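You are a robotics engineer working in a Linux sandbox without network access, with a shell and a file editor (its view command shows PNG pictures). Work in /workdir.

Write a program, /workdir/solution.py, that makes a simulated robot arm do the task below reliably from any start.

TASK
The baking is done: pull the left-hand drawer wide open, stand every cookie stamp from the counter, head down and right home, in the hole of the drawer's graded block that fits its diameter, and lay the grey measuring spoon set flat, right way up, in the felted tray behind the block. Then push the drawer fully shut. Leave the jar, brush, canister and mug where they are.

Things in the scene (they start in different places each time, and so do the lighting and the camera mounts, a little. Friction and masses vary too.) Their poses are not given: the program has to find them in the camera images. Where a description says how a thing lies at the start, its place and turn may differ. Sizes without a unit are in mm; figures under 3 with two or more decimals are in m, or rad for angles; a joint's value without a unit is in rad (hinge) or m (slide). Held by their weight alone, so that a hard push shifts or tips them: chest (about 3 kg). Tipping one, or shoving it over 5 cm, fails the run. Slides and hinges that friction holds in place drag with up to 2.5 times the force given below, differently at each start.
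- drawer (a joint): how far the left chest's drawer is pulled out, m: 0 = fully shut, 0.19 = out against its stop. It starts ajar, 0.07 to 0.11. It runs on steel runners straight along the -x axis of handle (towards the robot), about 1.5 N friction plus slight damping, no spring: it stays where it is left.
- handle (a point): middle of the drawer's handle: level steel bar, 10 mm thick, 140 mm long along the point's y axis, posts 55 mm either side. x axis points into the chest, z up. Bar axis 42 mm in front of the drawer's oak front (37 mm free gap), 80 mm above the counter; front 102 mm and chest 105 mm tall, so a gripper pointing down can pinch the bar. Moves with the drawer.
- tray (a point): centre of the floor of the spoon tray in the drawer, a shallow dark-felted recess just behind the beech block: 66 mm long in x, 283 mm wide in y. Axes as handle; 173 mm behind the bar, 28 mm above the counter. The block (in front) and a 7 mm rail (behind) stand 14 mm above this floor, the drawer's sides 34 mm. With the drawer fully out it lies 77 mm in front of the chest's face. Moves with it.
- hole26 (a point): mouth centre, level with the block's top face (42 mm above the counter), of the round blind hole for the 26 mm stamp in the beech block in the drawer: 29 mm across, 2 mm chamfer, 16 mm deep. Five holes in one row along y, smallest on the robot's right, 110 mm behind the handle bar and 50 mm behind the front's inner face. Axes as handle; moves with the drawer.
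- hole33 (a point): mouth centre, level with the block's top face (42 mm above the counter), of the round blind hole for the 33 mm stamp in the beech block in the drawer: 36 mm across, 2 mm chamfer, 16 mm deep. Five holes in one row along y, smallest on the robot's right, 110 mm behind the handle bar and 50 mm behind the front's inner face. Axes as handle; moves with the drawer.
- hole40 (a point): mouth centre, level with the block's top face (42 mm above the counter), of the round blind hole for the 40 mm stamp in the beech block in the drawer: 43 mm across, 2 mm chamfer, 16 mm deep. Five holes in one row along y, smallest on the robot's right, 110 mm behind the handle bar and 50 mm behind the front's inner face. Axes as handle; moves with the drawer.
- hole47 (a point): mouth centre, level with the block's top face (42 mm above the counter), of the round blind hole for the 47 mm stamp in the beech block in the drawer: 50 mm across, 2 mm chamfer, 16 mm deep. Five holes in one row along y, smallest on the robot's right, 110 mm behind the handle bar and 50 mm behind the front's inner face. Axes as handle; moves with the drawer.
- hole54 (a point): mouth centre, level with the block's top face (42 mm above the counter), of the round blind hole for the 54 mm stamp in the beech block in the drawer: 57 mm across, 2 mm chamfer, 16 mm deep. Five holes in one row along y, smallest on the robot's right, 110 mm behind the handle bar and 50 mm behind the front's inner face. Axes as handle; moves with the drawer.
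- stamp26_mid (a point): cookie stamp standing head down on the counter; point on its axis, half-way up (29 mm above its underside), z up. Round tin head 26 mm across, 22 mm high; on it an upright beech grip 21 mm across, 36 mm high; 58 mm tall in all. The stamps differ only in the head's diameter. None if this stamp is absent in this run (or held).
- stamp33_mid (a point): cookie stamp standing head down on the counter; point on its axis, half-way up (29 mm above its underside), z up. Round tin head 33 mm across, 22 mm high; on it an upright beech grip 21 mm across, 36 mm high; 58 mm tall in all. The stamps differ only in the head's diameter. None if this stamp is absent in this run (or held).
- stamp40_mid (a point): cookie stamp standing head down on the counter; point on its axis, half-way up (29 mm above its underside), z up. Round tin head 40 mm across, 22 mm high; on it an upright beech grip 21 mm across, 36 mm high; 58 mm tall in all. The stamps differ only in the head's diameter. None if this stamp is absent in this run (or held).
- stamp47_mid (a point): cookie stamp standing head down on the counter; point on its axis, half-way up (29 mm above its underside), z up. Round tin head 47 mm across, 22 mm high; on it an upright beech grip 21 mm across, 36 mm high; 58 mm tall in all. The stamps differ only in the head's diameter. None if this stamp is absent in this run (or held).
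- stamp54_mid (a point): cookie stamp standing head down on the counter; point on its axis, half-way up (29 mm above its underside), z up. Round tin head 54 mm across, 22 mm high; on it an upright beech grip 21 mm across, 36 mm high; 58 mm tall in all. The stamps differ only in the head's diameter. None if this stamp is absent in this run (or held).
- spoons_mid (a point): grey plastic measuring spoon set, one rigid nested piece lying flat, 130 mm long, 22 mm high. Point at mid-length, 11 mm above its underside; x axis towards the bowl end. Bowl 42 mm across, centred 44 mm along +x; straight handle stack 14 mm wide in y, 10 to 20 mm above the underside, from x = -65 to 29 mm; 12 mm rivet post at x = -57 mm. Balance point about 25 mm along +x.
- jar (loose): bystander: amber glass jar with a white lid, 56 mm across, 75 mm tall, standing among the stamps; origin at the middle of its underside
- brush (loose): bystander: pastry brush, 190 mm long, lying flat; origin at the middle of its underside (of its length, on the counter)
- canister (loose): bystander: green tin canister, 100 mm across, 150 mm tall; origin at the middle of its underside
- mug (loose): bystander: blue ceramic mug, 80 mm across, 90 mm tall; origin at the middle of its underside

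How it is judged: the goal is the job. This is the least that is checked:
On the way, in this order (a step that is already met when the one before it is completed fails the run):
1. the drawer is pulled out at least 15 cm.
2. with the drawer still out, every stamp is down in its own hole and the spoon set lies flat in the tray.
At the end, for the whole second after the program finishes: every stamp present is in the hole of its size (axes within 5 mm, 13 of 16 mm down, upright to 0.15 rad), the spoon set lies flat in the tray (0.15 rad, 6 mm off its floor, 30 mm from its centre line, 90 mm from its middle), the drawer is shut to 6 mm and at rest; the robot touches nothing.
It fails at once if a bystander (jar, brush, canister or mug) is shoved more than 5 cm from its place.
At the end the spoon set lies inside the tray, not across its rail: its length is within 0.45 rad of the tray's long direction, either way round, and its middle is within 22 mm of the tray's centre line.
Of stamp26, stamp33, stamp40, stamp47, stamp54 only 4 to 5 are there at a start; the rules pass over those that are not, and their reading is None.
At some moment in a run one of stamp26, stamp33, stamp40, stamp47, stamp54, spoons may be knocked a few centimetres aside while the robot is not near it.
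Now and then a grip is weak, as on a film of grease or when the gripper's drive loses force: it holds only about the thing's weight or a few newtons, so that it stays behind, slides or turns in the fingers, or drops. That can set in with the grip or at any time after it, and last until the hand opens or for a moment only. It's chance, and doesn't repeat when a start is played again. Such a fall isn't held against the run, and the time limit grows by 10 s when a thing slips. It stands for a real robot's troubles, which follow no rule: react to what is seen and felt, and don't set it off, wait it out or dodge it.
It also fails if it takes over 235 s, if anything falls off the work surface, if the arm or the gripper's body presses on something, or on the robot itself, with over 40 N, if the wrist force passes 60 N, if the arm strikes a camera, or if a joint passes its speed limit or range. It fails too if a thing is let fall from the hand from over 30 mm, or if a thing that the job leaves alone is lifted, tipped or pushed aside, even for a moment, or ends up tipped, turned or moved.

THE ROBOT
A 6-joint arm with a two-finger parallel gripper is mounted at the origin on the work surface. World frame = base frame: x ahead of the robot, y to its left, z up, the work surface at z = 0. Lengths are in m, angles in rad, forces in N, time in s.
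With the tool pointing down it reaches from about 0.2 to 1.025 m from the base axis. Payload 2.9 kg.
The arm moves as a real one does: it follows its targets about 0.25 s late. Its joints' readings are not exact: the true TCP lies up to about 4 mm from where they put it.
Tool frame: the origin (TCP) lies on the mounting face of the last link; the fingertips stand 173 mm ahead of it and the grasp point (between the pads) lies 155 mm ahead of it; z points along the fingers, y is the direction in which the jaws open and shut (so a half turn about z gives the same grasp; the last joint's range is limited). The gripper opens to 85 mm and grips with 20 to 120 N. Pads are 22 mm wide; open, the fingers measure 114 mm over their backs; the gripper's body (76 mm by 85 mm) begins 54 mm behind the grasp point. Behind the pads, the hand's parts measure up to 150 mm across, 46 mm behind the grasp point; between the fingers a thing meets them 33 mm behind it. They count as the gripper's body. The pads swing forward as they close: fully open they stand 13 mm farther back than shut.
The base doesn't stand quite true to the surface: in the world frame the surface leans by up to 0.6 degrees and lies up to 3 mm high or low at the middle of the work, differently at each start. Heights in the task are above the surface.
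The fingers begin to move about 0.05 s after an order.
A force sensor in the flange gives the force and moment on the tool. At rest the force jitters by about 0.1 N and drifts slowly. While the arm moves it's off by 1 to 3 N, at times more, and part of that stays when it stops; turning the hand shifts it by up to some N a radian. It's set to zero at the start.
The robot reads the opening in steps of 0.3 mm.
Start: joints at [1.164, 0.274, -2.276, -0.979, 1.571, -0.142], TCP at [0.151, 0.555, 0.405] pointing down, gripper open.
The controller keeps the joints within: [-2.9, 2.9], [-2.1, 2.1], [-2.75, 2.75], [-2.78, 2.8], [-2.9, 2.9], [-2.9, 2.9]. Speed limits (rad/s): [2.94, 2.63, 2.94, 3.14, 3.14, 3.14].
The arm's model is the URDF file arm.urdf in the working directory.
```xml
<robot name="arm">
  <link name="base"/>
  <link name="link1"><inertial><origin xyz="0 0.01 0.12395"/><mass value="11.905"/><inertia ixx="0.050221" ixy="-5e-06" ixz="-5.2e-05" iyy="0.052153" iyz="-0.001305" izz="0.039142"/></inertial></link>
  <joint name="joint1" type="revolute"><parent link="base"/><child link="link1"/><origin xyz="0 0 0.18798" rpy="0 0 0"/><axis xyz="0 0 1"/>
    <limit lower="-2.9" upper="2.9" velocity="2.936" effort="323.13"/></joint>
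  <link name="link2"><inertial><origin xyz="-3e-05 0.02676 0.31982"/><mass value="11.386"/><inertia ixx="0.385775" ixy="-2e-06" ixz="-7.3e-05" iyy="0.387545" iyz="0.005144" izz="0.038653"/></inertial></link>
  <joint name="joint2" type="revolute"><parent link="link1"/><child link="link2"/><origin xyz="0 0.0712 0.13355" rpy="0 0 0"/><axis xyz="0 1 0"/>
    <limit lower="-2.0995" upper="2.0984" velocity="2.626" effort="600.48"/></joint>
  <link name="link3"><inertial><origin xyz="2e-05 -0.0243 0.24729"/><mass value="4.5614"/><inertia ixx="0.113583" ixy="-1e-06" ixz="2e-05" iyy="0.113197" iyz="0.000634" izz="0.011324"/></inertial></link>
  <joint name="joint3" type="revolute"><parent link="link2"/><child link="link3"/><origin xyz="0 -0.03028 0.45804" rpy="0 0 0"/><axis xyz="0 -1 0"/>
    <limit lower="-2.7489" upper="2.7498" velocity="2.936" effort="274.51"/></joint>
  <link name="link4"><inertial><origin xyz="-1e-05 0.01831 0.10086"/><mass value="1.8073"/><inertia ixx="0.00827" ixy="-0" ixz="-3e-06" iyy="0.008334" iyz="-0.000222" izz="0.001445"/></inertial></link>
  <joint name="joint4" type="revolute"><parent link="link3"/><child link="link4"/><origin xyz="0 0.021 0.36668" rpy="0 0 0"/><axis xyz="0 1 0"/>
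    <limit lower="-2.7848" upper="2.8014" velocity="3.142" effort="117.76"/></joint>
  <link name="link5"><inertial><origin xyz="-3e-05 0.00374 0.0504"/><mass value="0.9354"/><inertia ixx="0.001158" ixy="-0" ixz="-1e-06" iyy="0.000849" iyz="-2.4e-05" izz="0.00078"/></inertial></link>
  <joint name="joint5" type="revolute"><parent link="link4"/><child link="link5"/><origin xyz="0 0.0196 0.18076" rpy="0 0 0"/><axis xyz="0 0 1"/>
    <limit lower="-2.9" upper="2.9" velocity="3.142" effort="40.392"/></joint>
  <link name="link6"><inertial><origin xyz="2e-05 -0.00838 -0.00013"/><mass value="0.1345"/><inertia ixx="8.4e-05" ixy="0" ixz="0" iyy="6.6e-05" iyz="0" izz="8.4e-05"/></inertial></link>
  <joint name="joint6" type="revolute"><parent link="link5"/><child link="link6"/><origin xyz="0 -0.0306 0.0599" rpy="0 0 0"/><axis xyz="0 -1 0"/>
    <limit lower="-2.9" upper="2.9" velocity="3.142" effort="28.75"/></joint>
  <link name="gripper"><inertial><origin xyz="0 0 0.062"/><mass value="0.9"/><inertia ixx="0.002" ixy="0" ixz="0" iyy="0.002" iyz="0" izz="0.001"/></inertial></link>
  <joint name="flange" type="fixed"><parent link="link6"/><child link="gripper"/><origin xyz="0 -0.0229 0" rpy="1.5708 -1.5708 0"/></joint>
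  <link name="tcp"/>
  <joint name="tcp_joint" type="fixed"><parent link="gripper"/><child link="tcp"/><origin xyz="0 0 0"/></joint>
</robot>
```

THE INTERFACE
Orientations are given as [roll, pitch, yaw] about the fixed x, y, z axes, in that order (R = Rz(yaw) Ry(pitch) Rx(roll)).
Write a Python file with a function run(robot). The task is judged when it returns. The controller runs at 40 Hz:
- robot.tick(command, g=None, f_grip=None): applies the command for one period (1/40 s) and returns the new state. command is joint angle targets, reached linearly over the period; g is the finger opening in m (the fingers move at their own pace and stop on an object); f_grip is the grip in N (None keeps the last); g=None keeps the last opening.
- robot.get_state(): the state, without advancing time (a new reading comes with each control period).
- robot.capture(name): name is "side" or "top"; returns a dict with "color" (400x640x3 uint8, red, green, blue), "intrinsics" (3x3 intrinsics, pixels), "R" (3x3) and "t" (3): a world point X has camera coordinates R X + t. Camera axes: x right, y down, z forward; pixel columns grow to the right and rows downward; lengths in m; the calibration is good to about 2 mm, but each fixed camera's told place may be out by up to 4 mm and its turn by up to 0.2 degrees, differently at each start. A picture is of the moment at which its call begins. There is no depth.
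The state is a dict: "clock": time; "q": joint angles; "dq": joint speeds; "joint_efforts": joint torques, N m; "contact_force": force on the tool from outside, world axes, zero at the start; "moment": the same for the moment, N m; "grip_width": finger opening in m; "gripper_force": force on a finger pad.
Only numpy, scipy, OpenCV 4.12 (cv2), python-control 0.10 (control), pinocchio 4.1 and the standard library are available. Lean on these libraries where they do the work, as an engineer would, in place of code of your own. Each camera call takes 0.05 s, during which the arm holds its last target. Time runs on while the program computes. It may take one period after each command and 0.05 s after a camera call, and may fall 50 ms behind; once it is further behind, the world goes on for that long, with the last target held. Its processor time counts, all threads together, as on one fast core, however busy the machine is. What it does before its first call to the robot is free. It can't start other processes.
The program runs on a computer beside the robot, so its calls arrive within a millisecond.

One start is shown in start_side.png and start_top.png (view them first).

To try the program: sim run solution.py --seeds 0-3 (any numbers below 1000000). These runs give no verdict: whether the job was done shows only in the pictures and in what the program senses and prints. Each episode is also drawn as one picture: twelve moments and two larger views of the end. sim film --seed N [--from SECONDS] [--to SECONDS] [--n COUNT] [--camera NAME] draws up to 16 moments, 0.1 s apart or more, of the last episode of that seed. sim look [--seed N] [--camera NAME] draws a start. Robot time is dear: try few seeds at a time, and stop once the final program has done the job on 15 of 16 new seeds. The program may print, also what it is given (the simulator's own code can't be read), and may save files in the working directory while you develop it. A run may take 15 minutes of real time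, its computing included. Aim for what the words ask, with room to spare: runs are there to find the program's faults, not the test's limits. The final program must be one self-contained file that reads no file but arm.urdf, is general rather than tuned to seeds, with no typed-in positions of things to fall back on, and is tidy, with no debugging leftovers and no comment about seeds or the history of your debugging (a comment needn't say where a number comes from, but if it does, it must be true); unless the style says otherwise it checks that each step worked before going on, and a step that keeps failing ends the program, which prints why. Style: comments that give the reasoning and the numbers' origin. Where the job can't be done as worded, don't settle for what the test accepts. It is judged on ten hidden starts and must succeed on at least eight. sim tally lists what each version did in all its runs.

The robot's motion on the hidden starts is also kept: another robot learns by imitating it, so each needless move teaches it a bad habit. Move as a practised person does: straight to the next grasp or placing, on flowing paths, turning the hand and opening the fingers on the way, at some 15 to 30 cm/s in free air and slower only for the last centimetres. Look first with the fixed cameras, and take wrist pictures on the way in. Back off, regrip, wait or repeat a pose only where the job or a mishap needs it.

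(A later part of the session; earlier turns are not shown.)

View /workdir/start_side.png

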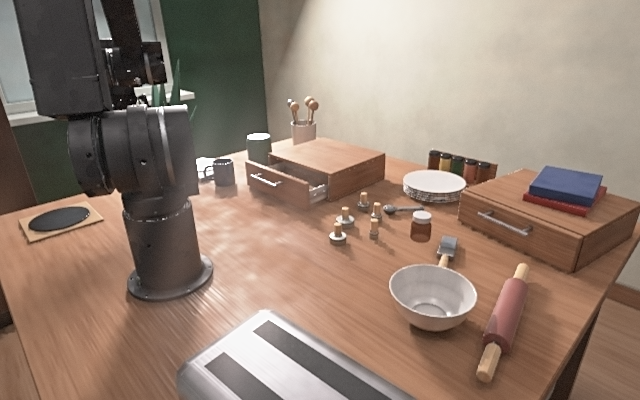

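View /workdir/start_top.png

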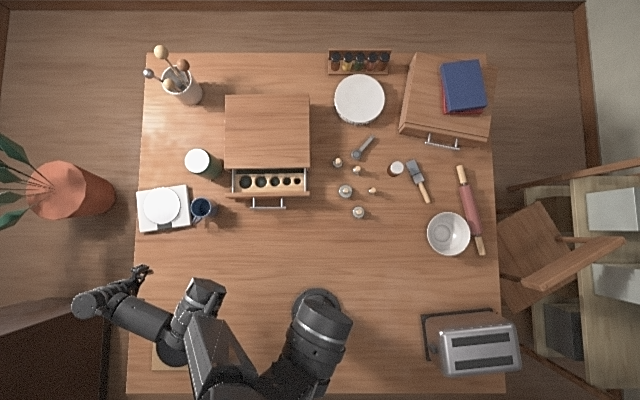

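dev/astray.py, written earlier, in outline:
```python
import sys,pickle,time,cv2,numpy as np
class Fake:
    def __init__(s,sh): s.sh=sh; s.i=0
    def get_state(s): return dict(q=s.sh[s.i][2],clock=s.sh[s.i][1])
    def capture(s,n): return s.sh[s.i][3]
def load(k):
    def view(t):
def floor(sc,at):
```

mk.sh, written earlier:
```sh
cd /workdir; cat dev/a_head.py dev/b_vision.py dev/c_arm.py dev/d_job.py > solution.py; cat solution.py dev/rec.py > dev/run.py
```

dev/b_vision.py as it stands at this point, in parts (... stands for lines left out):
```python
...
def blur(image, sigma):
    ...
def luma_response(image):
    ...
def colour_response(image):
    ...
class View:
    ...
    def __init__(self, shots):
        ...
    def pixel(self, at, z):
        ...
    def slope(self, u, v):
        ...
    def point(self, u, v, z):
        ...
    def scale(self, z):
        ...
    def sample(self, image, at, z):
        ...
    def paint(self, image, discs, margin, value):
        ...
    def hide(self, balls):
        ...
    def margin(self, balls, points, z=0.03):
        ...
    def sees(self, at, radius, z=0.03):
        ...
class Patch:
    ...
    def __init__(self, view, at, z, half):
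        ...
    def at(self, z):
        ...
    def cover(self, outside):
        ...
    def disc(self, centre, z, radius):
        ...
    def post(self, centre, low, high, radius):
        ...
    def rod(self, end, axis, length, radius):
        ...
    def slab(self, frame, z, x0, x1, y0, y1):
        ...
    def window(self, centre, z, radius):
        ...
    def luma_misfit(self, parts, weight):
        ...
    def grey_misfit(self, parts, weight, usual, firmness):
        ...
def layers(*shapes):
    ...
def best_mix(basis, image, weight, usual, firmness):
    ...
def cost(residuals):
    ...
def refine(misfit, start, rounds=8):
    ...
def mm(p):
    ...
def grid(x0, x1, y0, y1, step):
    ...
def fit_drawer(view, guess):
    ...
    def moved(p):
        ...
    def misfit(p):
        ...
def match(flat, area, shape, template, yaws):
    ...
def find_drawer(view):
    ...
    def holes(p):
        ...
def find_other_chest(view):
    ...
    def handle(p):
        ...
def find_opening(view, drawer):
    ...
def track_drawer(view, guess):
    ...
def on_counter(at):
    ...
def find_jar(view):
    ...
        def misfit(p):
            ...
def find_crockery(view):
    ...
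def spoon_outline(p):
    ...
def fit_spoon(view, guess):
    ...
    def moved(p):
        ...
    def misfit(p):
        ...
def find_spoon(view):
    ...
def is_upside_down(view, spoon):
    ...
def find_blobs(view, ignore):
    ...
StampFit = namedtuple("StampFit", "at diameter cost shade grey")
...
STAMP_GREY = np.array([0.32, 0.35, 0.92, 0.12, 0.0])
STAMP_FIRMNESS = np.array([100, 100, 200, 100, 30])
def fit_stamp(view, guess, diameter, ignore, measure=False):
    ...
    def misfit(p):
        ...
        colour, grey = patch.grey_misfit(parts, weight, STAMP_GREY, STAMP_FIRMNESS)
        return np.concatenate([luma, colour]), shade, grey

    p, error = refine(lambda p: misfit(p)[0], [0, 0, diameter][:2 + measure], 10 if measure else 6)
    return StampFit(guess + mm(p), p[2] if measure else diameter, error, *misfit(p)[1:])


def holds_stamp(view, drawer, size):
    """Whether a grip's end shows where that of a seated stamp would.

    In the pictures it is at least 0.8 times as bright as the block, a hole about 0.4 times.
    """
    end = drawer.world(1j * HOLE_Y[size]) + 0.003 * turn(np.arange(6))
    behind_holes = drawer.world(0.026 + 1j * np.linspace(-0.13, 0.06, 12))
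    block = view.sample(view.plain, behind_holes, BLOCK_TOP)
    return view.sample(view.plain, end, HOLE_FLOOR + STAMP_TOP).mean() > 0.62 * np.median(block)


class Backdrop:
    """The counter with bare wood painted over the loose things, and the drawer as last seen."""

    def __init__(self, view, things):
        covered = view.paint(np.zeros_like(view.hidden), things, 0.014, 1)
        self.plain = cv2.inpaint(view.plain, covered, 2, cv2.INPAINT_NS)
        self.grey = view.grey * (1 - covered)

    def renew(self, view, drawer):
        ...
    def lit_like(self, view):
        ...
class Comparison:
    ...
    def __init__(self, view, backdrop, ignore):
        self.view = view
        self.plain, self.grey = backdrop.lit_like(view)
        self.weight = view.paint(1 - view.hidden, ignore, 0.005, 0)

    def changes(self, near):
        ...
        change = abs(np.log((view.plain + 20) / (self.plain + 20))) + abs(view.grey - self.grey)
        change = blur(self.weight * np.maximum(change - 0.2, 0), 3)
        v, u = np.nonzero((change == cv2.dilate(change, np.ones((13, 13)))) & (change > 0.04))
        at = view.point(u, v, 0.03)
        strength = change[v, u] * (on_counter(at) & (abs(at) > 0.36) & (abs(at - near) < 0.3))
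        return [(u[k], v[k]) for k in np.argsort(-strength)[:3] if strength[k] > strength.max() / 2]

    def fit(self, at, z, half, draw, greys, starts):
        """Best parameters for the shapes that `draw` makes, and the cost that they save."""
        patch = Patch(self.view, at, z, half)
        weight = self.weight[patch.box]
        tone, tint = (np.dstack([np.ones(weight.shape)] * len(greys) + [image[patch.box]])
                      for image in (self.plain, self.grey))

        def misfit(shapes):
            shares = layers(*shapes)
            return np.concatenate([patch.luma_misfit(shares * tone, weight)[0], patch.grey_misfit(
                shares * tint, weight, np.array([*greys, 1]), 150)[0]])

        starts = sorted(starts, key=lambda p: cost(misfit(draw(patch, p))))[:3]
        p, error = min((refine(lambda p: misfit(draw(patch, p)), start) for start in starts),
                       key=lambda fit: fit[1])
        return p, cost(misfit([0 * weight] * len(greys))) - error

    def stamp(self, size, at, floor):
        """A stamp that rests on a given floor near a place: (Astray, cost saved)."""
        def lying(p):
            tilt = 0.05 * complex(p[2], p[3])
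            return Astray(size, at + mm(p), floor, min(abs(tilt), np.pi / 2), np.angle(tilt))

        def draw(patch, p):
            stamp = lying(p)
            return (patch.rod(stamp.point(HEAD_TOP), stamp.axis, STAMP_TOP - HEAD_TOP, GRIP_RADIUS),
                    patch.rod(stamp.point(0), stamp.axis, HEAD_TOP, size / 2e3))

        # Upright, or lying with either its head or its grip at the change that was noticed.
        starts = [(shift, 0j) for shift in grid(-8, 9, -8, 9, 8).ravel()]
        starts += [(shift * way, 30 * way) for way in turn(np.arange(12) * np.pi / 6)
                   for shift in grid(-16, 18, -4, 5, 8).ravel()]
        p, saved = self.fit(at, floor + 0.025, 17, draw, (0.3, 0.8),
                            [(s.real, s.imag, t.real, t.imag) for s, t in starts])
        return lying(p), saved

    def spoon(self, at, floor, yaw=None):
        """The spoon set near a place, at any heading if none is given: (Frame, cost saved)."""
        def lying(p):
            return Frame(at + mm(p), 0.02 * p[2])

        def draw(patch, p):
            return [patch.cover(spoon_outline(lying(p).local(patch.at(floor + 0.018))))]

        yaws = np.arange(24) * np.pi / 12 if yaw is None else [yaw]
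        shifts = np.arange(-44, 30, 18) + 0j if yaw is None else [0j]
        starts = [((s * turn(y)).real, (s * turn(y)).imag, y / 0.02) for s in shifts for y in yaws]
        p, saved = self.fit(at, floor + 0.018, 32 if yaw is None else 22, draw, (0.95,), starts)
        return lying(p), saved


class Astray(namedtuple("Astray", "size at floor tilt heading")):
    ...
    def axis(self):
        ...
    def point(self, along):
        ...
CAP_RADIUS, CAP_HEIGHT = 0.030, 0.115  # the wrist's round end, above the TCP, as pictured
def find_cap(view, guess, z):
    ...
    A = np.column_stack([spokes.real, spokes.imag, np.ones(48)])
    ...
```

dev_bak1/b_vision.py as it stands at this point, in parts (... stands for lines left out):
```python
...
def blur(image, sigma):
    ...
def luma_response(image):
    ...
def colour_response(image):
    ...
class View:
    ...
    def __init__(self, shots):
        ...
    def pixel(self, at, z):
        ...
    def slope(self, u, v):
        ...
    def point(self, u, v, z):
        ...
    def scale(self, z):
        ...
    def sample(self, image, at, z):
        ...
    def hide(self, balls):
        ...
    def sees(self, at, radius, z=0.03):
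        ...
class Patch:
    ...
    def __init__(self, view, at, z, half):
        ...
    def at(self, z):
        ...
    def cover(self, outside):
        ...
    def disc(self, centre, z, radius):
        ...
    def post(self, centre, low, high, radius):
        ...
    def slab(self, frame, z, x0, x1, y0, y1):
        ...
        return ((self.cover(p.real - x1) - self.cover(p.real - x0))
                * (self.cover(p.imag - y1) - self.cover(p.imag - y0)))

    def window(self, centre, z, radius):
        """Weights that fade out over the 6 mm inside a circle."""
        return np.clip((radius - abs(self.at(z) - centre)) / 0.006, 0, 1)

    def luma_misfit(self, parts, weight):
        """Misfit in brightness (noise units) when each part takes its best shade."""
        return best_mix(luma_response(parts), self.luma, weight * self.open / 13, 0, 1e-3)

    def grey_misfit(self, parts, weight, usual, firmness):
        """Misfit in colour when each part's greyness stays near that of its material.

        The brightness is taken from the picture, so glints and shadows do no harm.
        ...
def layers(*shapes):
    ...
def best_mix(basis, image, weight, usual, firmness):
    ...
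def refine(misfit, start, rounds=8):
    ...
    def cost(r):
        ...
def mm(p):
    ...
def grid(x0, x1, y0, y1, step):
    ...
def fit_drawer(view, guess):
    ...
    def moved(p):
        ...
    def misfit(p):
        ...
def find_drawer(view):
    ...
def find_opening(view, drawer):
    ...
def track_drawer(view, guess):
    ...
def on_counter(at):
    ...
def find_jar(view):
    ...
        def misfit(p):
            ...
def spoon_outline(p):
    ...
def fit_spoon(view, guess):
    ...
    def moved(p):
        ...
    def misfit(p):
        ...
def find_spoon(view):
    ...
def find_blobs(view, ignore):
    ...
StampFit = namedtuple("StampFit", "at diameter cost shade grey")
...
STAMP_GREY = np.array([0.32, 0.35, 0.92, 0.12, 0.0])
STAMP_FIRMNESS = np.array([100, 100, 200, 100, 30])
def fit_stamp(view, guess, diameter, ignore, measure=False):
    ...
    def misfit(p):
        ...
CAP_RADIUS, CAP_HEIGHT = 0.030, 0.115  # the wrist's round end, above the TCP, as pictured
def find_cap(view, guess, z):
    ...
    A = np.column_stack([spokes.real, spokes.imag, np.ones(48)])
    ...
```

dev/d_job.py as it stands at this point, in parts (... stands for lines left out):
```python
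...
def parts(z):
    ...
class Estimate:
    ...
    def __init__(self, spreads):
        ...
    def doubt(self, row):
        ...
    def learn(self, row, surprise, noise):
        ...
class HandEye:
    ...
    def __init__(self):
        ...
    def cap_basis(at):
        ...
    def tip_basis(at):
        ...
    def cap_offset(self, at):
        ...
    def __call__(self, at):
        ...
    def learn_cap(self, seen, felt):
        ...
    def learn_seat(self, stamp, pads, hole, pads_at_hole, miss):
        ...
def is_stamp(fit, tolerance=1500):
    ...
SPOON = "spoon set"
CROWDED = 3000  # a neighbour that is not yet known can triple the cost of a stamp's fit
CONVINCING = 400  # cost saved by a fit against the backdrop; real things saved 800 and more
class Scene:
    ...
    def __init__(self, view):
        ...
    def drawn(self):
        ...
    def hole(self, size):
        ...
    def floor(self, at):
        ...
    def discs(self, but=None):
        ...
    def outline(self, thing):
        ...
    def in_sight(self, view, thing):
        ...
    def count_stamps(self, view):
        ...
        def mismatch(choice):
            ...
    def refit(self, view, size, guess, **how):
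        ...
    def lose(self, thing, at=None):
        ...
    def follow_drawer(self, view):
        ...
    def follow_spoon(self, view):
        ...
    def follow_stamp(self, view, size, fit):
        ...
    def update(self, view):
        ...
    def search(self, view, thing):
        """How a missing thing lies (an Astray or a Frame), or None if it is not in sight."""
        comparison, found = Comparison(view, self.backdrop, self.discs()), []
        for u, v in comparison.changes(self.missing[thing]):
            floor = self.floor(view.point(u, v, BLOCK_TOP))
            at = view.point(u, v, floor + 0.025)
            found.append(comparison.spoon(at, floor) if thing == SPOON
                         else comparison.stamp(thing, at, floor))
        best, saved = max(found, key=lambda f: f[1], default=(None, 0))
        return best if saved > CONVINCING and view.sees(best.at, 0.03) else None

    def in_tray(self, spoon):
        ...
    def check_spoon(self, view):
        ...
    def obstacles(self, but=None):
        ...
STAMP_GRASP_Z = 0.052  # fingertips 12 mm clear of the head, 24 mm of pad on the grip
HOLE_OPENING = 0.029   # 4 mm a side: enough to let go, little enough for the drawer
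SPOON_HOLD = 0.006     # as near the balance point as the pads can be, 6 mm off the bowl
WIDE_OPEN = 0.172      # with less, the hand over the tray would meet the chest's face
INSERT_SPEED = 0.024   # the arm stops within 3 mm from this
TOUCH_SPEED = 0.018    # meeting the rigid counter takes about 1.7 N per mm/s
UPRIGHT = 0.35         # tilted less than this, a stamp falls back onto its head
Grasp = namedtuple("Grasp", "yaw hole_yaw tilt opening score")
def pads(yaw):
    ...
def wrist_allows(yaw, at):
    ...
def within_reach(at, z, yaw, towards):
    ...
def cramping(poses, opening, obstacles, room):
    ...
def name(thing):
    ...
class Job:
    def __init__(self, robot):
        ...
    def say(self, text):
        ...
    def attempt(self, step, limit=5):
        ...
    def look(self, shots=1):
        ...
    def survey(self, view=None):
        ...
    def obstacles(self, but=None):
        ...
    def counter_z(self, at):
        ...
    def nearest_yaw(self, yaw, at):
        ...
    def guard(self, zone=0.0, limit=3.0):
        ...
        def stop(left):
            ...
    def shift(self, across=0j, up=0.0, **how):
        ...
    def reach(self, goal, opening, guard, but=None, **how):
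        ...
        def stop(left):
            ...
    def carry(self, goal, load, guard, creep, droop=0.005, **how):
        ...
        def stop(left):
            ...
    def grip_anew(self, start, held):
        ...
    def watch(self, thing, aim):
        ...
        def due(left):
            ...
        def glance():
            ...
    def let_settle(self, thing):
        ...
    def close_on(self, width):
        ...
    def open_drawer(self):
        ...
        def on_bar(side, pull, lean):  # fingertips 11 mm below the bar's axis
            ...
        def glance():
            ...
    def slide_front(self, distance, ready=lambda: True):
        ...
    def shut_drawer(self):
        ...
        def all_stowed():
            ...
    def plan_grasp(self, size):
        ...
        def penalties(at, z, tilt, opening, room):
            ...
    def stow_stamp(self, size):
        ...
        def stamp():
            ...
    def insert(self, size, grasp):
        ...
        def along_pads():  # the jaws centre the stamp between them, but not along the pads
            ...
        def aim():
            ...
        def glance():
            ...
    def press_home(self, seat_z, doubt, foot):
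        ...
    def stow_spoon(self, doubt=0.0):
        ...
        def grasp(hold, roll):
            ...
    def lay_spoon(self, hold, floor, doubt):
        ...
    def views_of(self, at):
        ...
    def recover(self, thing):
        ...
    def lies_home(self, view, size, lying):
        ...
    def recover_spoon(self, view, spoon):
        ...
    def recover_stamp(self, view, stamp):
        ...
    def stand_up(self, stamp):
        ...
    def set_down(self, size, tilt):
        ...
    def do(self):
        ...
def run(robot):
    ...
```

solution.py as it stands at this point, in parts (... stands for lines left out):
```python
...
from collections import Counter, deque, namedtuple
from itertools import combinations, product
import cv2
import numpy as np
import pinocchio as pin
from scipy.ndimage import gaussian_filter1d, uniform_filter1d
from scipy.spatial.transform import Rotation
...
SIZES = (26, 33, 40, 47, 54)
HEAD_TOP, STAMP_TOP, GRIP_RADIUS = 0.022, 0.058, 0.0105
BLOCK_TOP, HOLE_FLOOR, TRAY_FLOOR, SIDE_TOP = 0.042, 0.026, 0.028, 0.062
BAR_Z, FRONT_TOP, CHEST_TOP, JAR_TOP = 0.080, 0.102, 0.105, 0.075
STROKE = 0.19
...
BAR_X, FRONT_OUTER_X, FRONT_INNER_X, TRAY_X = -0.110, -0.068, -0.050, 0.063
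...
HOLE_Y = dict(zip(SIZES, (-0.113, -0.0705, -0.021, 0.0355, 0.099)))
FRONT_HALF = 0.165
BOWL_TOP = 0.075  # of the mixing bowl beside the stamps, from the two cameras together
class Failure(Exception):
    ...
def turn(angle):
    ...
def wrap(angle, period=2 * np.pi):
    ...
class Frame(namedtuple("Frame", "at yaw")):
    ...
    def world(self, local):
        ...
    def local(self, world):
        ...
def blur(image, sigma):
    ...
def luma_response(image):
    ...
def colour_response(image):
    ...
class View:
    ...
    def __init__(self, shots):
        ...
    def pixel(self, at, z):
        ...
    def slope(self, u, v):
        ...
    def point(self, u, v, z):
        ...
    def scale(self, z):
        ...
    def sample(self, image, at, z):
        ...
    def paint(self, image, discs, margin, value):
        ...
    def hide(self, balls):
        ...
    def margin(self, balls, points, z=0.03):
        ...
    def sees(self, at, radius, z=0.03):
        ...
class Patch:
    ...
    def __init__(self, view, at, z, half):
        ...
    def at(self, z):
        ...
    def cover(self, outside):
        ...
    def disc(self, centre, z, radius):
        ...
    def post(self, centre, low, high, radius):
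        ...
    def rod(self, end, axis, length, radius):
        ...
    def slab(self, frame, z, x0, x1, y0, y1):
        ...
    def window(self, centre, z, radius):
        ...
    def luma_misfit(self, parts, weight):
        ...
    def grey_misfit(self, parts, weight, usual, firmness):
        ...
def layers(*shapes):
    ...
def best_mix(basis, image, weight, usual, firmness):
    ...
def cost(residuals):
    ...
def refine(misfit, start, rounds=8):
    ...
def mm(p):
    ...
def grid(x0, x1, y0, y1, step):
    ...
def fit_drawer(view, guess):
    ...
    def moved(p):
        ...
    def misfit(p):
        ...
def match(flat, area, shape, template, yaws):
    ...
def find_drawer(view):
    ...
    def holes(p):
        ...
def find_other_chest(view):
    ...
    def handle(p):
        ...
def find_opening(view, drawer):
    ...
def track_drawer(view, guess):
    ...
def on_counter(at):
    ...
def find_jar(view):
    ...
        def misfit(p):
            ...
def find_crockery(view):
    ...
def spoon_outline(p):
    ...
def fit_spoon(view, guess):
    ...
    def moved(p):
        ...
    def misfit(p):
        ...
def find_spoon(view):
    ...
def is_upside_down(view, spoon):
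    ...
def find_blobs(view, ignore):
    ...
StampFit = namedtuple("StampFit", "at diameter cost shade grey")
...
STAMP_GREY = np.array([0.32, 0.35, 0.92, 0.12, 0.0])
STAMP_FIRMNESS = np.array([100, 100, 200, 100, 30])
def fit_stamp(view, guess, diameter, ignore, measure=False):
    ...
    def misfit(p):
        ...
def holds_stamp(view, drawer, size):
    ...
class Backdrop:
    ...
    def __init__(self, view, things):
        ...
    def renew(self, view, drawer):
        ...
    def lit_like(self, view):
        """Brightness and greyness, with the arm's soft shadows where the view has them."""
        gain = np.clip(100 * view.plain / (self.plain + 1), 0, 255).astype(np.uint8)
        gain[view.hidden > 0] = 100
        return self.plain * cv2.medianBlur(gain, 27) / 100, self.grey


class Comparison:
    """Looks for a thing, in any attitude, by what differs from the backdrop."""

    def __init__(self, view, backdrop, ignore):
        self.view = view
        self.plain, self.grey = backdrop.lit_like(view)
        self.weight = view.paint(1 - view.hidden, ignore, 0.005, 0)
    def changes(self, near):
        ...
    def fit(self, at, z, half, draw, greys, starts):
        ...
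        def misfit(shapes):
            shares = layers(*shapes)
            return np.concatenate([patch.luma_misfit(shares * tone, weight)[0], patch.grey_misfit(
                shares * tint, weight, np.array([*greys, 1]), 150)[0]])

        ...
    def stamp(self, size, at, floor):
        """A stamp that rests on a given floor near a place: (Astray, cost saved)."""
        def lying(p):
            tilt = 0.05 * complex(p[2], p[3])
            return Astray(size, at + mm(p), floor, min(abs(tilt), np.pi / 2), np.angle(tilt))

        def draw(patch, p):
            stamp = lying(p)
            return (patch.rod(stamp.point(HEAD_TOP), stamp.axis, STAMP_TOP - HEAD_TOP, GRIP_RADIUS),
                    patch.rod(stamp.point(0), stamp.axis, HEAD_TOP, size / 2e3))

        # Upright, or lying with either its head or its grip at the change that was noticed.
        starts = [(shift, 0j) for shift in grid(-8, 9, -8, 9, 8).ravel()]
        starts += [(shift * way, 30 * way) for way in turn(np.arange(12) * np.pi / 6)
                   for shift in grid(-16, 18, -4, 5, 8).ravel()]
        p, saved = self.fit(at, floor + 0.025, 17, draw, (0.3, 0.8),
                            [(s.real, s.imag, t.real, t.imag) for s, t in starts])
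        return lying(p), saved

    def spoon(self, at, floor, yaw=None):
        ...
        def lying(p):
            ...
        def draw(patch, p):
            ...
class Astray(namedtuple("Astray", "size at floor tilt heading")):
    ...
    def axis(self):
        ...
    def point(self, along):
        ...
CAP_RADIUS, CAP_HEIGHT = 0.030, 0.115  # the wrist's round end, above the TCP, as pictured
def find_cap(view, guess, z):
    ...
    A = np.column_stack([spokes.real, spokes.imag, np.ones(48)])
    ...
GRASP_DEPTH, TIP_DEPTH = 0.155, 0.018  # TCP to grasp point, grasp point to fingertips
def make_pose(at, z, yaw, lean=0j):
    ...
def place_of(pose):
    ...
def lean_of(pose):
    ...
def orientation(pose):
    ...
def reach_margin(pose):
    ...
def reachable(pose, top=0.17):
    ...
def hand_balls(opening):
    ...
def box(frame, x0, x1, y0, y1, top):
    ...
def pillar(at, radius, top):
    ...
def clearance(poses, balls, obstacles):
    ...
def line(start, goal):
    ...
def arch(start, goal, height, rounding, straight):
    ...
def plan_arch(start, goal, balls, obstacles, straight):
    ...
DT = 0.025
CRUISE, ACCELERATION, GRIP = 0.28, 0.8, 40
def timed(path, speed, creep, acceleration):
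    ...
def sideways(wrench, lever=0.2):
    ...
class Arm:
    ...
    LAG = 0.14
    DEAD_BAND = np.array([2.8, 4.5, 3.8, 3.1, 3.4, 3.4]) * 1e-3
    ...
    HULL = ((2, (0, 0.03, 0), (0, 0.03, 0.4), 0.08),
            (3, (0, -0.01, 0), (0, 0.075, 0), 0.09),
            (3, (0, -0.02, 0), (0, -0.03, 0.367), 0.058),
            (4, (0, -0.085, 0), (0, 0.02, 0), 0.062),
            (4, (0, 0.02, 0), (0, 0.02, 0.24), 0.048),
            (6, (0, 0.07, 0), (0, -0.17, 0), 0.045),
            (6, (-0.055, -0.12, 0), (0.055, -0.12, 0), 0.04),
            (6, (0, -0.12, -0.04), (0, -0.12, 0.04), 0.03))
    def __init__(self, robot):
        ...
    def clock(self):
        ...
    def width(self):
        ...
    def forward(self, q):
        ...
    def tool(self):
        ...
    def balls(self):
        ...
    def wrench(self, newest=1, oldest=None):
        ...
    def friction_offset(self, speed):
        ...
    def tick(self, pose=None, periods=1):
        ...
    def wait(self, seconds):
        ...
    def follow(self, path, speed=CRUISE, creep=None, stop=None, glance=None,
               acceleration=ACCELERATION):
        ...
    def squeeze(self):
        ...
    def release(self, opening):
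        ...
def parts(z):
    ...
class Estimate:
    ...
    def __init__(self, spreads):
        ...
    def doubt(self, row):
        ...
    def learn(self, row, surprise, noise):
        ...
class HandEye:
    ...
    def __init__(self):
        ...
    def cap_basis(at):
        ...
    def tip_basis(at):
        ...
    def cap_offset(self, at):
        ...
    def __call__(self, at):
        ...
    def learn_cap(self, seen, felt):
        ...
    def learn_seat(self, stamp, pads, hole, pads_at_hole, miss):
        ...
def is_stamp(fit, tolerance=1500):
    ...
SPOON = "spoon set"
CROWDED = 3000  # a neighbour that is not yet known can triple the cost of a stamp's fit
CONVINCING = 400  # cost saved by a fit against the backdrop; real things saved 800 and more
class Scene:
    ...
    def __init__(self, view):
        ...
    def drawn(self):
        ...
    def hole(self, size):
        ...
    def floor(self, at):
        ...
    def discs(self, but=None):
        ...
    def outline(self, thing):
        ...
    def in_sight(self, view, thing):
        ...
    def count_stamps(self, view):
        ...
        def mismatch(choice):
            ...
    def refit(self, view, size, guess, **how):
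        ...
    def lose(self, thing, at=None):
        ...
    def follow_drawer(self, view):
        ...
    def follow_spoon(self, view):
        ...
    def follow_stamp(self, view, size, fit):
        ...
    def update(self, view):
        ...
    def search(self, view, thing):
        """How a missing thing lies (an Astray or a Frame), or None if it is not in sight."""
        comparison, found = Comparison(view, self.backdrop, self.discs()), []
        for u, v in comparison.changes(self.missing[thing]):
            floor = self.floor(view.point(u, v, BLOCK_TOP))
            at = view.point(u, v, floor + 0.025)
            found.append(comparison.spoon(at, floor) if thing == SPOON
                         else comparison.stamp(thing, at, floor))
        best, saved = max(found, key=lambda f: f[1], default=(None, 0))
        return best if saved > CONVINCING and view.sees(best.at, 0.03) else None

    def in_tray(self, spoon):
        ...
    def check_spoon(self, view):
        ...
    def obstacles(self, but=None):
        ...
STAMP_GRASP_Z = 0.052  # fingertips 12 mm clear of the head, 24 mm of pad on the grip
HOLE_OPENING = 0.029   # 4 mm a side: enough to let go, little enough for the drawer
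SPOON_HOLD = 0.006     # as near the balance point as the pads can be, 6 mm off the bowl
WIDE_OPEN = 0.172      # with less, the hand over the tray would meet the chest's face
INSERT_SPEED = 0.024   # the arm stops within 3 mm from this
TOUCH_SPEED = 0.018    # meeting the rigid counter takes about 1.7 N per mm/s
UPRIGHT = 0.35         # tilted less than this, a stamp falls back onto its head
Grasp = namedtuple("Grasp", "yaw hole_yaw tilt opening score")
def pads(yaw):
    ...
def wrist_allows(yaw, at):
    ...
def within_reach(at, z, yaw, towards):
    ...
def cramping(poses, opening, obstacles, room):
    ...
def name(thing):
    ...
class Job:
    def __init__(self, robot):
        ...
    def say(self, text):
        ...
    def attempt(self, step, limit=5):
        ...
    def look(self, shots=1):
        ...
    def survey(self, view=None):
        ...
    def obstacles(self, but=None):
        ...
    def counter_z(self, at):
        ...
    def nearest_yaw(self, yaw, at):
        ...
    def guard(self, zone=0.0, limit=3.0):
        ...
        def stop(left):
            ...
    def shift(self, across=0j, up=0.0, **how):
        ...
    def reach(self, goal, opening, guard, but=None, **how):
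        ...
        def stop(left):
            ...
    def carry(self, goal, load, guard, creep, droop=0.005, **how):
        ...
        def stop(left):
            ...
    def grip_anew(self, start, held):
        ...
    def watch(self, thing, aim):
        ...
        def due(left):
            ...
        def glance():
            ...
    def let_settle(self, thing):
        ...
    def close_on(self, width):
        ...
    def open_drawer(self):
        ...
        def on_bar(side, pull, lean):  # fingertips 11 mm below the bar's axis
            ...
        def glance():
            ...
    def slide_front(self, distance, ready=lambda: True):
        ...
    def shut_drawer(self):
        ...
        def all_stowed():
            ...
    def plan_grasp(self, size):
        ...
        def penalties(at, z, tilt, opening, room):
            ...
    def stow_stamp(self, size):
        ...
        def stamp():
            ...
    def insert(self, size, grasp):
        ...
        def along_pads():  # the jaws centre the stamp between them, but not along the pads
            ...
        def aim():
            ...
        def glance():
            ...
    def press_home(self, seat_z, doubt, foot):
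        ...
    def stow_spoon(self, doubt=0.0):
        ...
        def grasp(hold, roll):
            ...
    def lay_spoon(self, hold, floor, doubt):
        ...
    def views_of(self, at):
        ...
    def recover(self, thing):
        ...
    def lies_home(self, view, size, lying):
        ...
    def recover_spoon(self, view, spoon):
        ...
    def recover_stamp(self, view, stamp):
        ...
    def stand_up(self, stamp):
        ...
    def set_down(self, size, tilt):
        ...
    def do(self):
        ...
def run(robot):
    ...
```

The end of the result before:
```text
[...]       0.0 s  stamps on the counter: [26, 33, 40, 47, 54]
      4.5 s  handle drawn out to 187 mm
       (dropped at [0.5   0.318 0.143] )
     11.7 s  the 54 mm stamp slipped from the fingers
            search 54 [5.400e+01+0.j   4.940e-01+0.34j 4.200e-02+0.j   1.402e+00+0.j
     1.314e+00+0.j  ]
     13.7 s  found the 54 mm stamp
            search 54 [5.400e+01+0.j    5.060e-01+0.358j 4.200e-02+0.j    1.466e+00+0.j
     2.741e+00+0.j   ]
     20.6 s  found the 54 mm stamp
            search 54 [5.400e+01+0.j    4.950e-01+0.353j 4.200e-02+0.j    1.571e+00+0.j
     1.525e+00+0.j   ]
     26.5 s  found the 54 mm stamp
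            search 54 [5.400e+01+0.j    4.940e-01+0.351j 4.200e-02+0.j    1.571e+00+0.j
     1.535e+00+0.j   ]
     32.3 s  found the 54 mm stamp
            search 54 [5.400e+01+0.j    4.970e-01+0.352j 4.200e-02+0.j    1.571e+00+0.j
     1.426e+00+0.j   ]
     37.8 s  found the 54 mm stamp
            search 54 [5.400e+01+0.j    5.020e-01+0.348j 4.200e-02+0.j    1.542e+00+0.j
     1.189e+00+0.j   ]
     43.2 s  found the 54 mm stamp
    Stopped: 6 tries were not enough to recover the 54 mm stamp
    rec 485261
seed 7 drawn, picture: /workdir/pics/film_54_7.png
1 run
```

```bash
cd /workdir && cp data/r_485261.pkl data/r_1.pkl && cat > dev/t17.py <<'EOF'
from astray import *
import solution
J,view=load(1); sc=J.scene; sc.drawer=Frame(sc.shut.world(-.186),sc.shut.yaw)
for i in (5,6,7): sc.update(view(i))
sc.lose(54); sc.missing[54]=.5+.33j
for t in (13.7,20.6,26.5,32.3,43.2):
    v=view(t); v.rgb=J.robot.capture(0)['color']; sc.follow_drawer(v); r=sc.search(v,54)
    P=[r.point(x) for x in (0,.058,.044)]; show(v,r.at,[(complex(*p[:2]),p[2]) for p in P],'%.2f %.2f'%(r.tilt,r.heading))
cv2.imwrite('pics/b.png',np.hstack(T))
EOF
OMP_NUM_THREADS=1 python3 dev/t17.py
```

View /workdir/pics/b.png

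```text
  0.0 s  stamps on the counter: [26, 33, 40, 47, 54]
```

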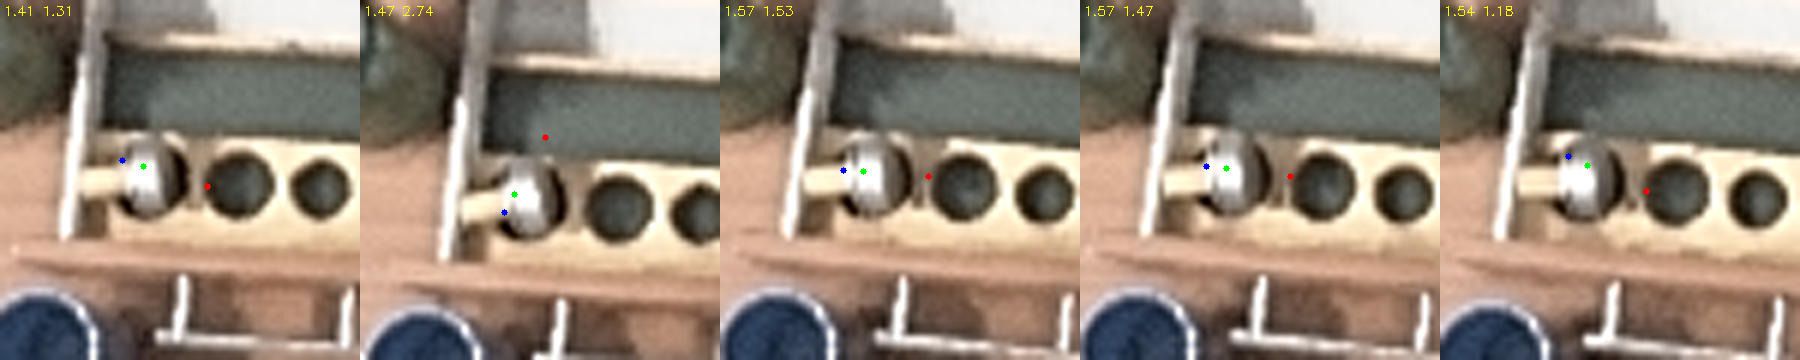

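```bash
cd /workdir && cat > dev/t17.py <<'EOF'
from astray import *
import solution,sys
src=open('solution.py').read()
def variant(firm,greys):
    ns={}; s=src.replace("np.array([*greys, 1]), 150)","np.array([*greys, 1]), %s)"%firm).replace("draw, (0.3, 0.8),","draw, %s,"%(greys,)); exec(s,ns); return ns['Comparison']
rows=[]
cases=[]
for k,size,near,ts in ((1,54,.5+.33j,(13.7,20.6,26.5,43.2)),(984838,47,.5+.2j,(22.1,29.3)),(984838,26,.55-.05j,(77.7,))):
    J,view=load(k); sc=J.scene; sc.drawer=Frame(sc.shut.world(-.186),sc.shut.yaw)
    for i in (5,6,7): sc.update(view(i))
    if k!=1: sc.standing.pop(54); sc.seated.add(54); sc.follow_drawer(view(18.4))
    if size==26: sc.standing={26:.6-.2j}; sc.seated={33,40,47,54}; sc.follow_drawer(view(74.2))
    sc.lose(size); sc.missing[size]=near
    for t in ts:
        v=view(t); v.rgb=J.robot.capture(0)['color']; cases.append((sc,v,size))
for firm,greys in (("np.array([600,600,150])",(.3,.9)),("np.array([2000,2000,150])",(.35,.9)),("np.array([2000,600,150])",(.35,.8))):
    solution.Comparison=variant(firm,greys); T.clear()
    for sc,v,size in cases:
        r=sc.search(v,size)
        if not r: T.append(np.zeros((360,360,3),np.uint8)); continue
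        P=[r.point(x) for x in (0,.058,.044)]; show(v,r.at,[(complex(*p[:2]),p[2]) for p in P],'%.2f %.2f'%(r.tilt,r.heading))
    rows.append(np.hstack([t[60:300,60:300] for t in T]))
cv2.imwrite('pics/b.png',np.vstack(rows))
EOF
OMP_NUM_THREADS=1 python3 dev/t17.py
```

View /workdir/pics/b.png

```text
  0.0 s  stamps on the counter: [26, 33, 40, 47, 54]
  0.0 s  stamps on the counter: [26, 33, 40, 47, 54]
  0.0 s  stamps on the counter: [26, 33, 40, 47, 54]
```

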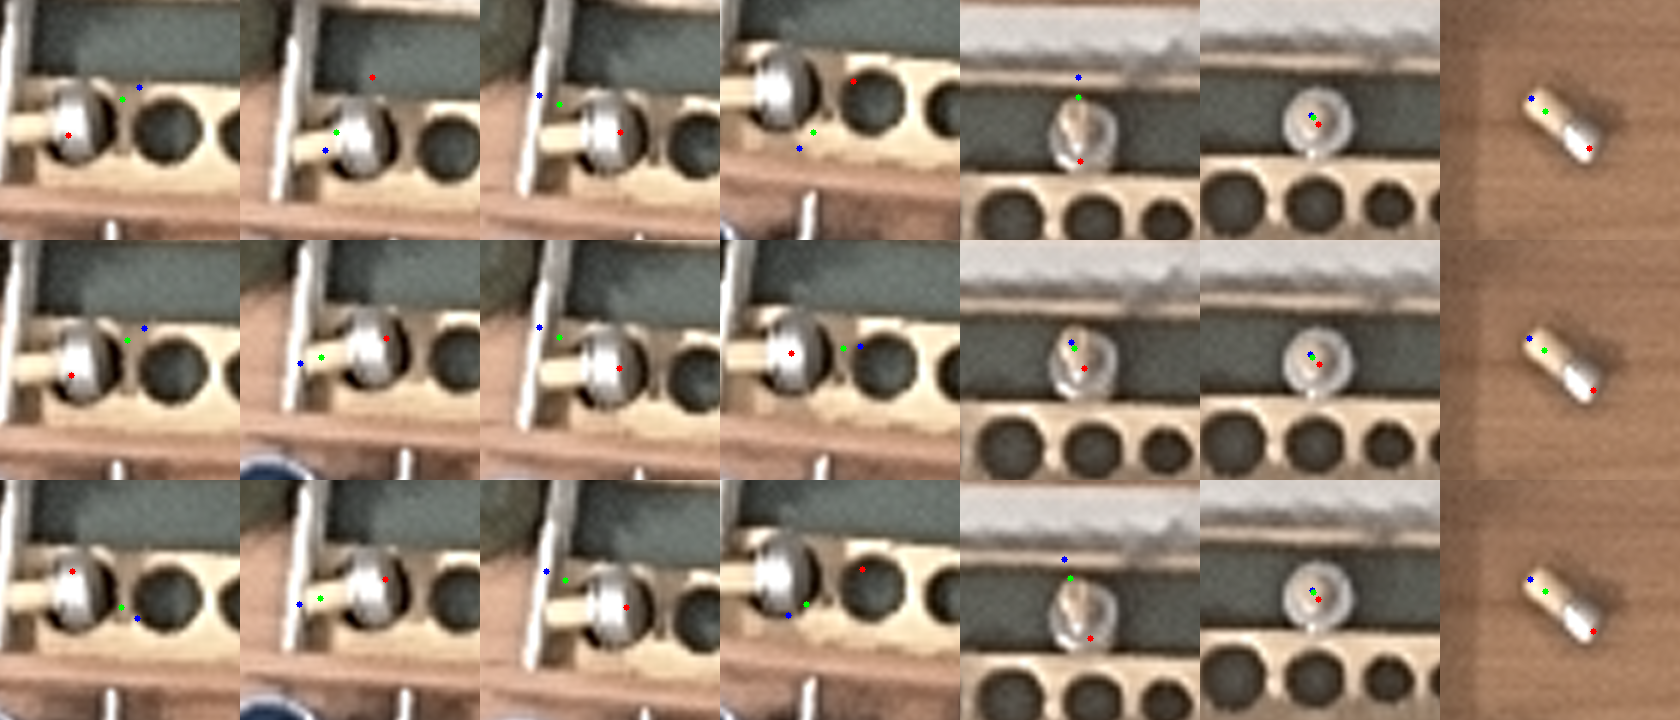

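```bash
cd /workdir && python3 - <<'EOF'
def R(a,b):
    global s
    assert a in s,a
    s=s.replace(a,b)
p='dev/b_vision.py'; s=open(p).read()
R('''        self.weight = view.paint(1 - view.hidden, ignore, 0.005, 0)
''','''        shadow = (view.plain < 0.88 * self.plain) & (abs(view.grey - self.grey) < 0.25)
        self.weight = view.paint(1 - view.hidden, ignore, 0.005, 0) * np.where(shadow, 0.15, 1)
''')
R('''        # Upright, or lying with either its head or its grip at the change that was noticed.
        starts = [(shift, 0j) for shift in grid(-8, 9, -8, 9, 8).ravel()]
        starts += [(shift * way, 30 * way) for way in turn(np.arange(12) * np.pi / 6)
                   for shift in grid(-16, 18, -4, 5, 8).ravel()]
''','''        # Upright, askew, or lying with its head or its grip at the change that was noticed.
        ways = turn(np.arange(12) * np.pi / 6)
        starts = [(shift, 0j) for shift in grid(-8, 9, -8, 9, 8).ravel()]
        starts += [(5 * way, 11 * way) for way in ways]
        starts += [(shift * way, 30 * way) for way in ways
                   for shift in grid(-16, 26, -4, 5, 8).ravel()]
''')
R("cost(misfit(draw(patch, p))))[:3]","cost(misfit(draw(patch, p))))[:4]")
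open(p,'w').write(s)
EOF
sh dev/mk.sh; sed -i 's/^for firm,greys in .*/for firm,greys in (("np.array([600,600,150])",(.35,.9)),("np.array([2000,2000,150])",(.35,.9)),("2000",(.35,.9))):/' dev/t17.py; OMP_NUM_THREADS=1 python3 dev/t17.py
```

View /workdir/pics/b.png

```text
  0.0 s  stamps on the counter: [26, 33, 40, 47, 54]
  0.0 s  stamps on the counter: [26, 33, 40, 47, 54]
  0.0 s  stamps on the counter: [26, 33, 40, 47, 54]
```

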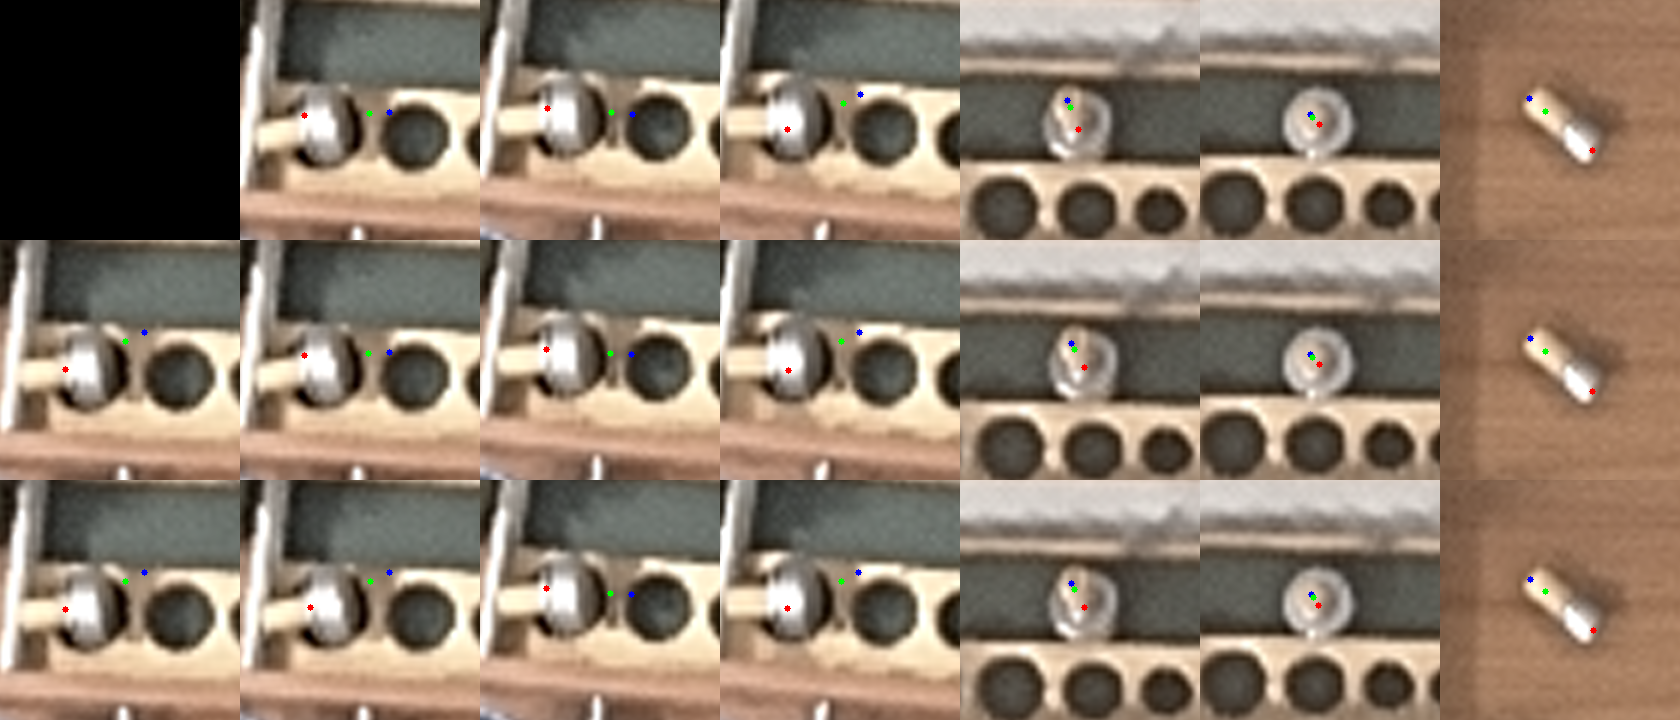

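```bash
cd /workdir && python3 - <<'EOF'
def R(a,b):
    global s
    assert a in s,a
    s=s.replace(a,b)
p='dev/b_vision.py'; s=open(p).read()
R('''        shadow = (view.plain < 0.88 * self.plain) & (abs(view.grey - self.grey) < 0.25)
        self.weight = view.paint(1 - view.hidden, ignore, 0.005, 0) * np.where(shadow, 0.15, 1)
''','''        self.weight = view.paint(1 - view.hidden, ignore, 0.005, 0)
''')
R('''    def luma_misfit(self, parts, weight):
        """Misfit in brightness (noise units) when each part takes its best shade."""
        return best_mix(luma_response(parts), self.luma, weight * self.open / 13, 0, 1e-3)''','''    def luma_misfit(self, parts, weight, usual=0, firmness=1e-3):
        """Misfit in brightness (noise units) when each part takes its best shade."""
        return best_mix(luma_response(parts), self.luma, weight * self.open / 13, usual, firmness)''')
R('''    behind_holes = drawer.world(0.026 + 1j * np.linspace(-0.13, 0.06, 12))
    block = view.sample(view.plain, behind_holes, BLOCK_TOP)
    return view.sample(view.plain, end, HOLE_FLOOR + STAMP_TOP).mean() > 0.62 * np.median(block)
''','''    shade = view.sample(view.plain, end, HOLE_FLOOR + STAMP_TOP).mean()
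    return shade > 0.62 * beech_shade(view, drawer)
''')
R('''def holds_stamp''','''def beech_shade(view, drawer):
    """The brightness of the block, just behind its holes."""
    strip = drawer.world(0.026 + 1j * np.linspace(-0.13, 0.06, 12))
    return np.median(view.sample(view.plain, strip, BLOCK_TOP))


def holds_stamp''')
R('''    def fit(self, at, z, half, draw, greys, starts):
        """Best parameters for the shapes that `draw` makes, and the cost that they save."""
''','''    def fit(self, at, z, half, draw, greys, shades, starts):
        """Best parameters for the shapes that `draw` makes, and the cost that they save.

        Each shape has a given greyness, and a given brightness unless that is 0.
        """
''')
R('''        def misfit(shapes):
            shares = layers(*shapes)
            return np.concatenate([patch.luma_misfit(shares * tone, weight)[0], patch.grey_misfit(
                shares * tint, weight, np.array([*greys, 1]), 150)[0]])
''','''        shades, greys = np.array([*shades, 0]), np.array([*greys, 1])

        def misfit(shapes):
            shares = layers(*shapes)
            luma = patch.luma_misfit(shares * tone, weight, shades, 1e-3 + (shades > 0))[0]
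            return np.concatenate([luma, patch.grey_misfit(shares * tint, weight, greys, FIRM)[0]])
''')
R("misfit([0 * weight] * len(greys))","misfit([0 * weight] * (len(greys) - 1))")
R('''    def stamp(self, size, at, floor):
        """A stamp that rests on a given floor near a place: (Astray, cost saved)."""''','''    def stamp(self, size, at, floor, beech):
        """A stamp that rests on a given floor near a place: (Astray, cost saved).

        Its grip is held to the brightness of beech, or a shadow would pass for it.
        """''')
R("draw, (0.3, 0.8),\n","draw, (0.35, 0.9), (beech, 0),\n")
R("        p, saved = self.fit(at, floor + 0.018, 32 if yaw is None else 22, draw, (0.95,), starts)","        half = 32 if yaw is None else 22\n        p, saved = self.fit(at, floor + 0.018, half, draw, [0.95], [0], starts)")
R("class Backdrop:","FIRM=2000\nclass Backdrop:")
open(p,'w').write(s)
p='dev/d_job.py'; s=open(p).read()
R("comparison.stamp(thing, at, floor))","comparison.stamp(thing, at, floor, beech_shade(view, self.drawer)))")
open(p,'w').write(s)
s=open('dev/t17.py').read()
s=s.replace("solution.Comparison=variant(firm,greys)","solution.FIRM=firm").replace('''(("np.array([600,600,150])",(.35,.9)),("np.array([2000,2000,150])",(.35,.9)),("2000",(.35,.9)))''',"((150,0),(600,0),(2000,0))")
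open('dev/t17.py','w').write(s)
EOF
sh dev/mk.sh; OMP_NUM_THREADS=1 python3 dev/t17.py
```

View /workdir/pics/b.png

```text
  0.0 s  stamps on the counter: [26, 33, 40, 47, 54]
  0.0 s  stamps on the counter: [26, 33, 40, 47, 54]
  0.0 s  stamps on the counter: [26, 33, 40, 47, 54]
```

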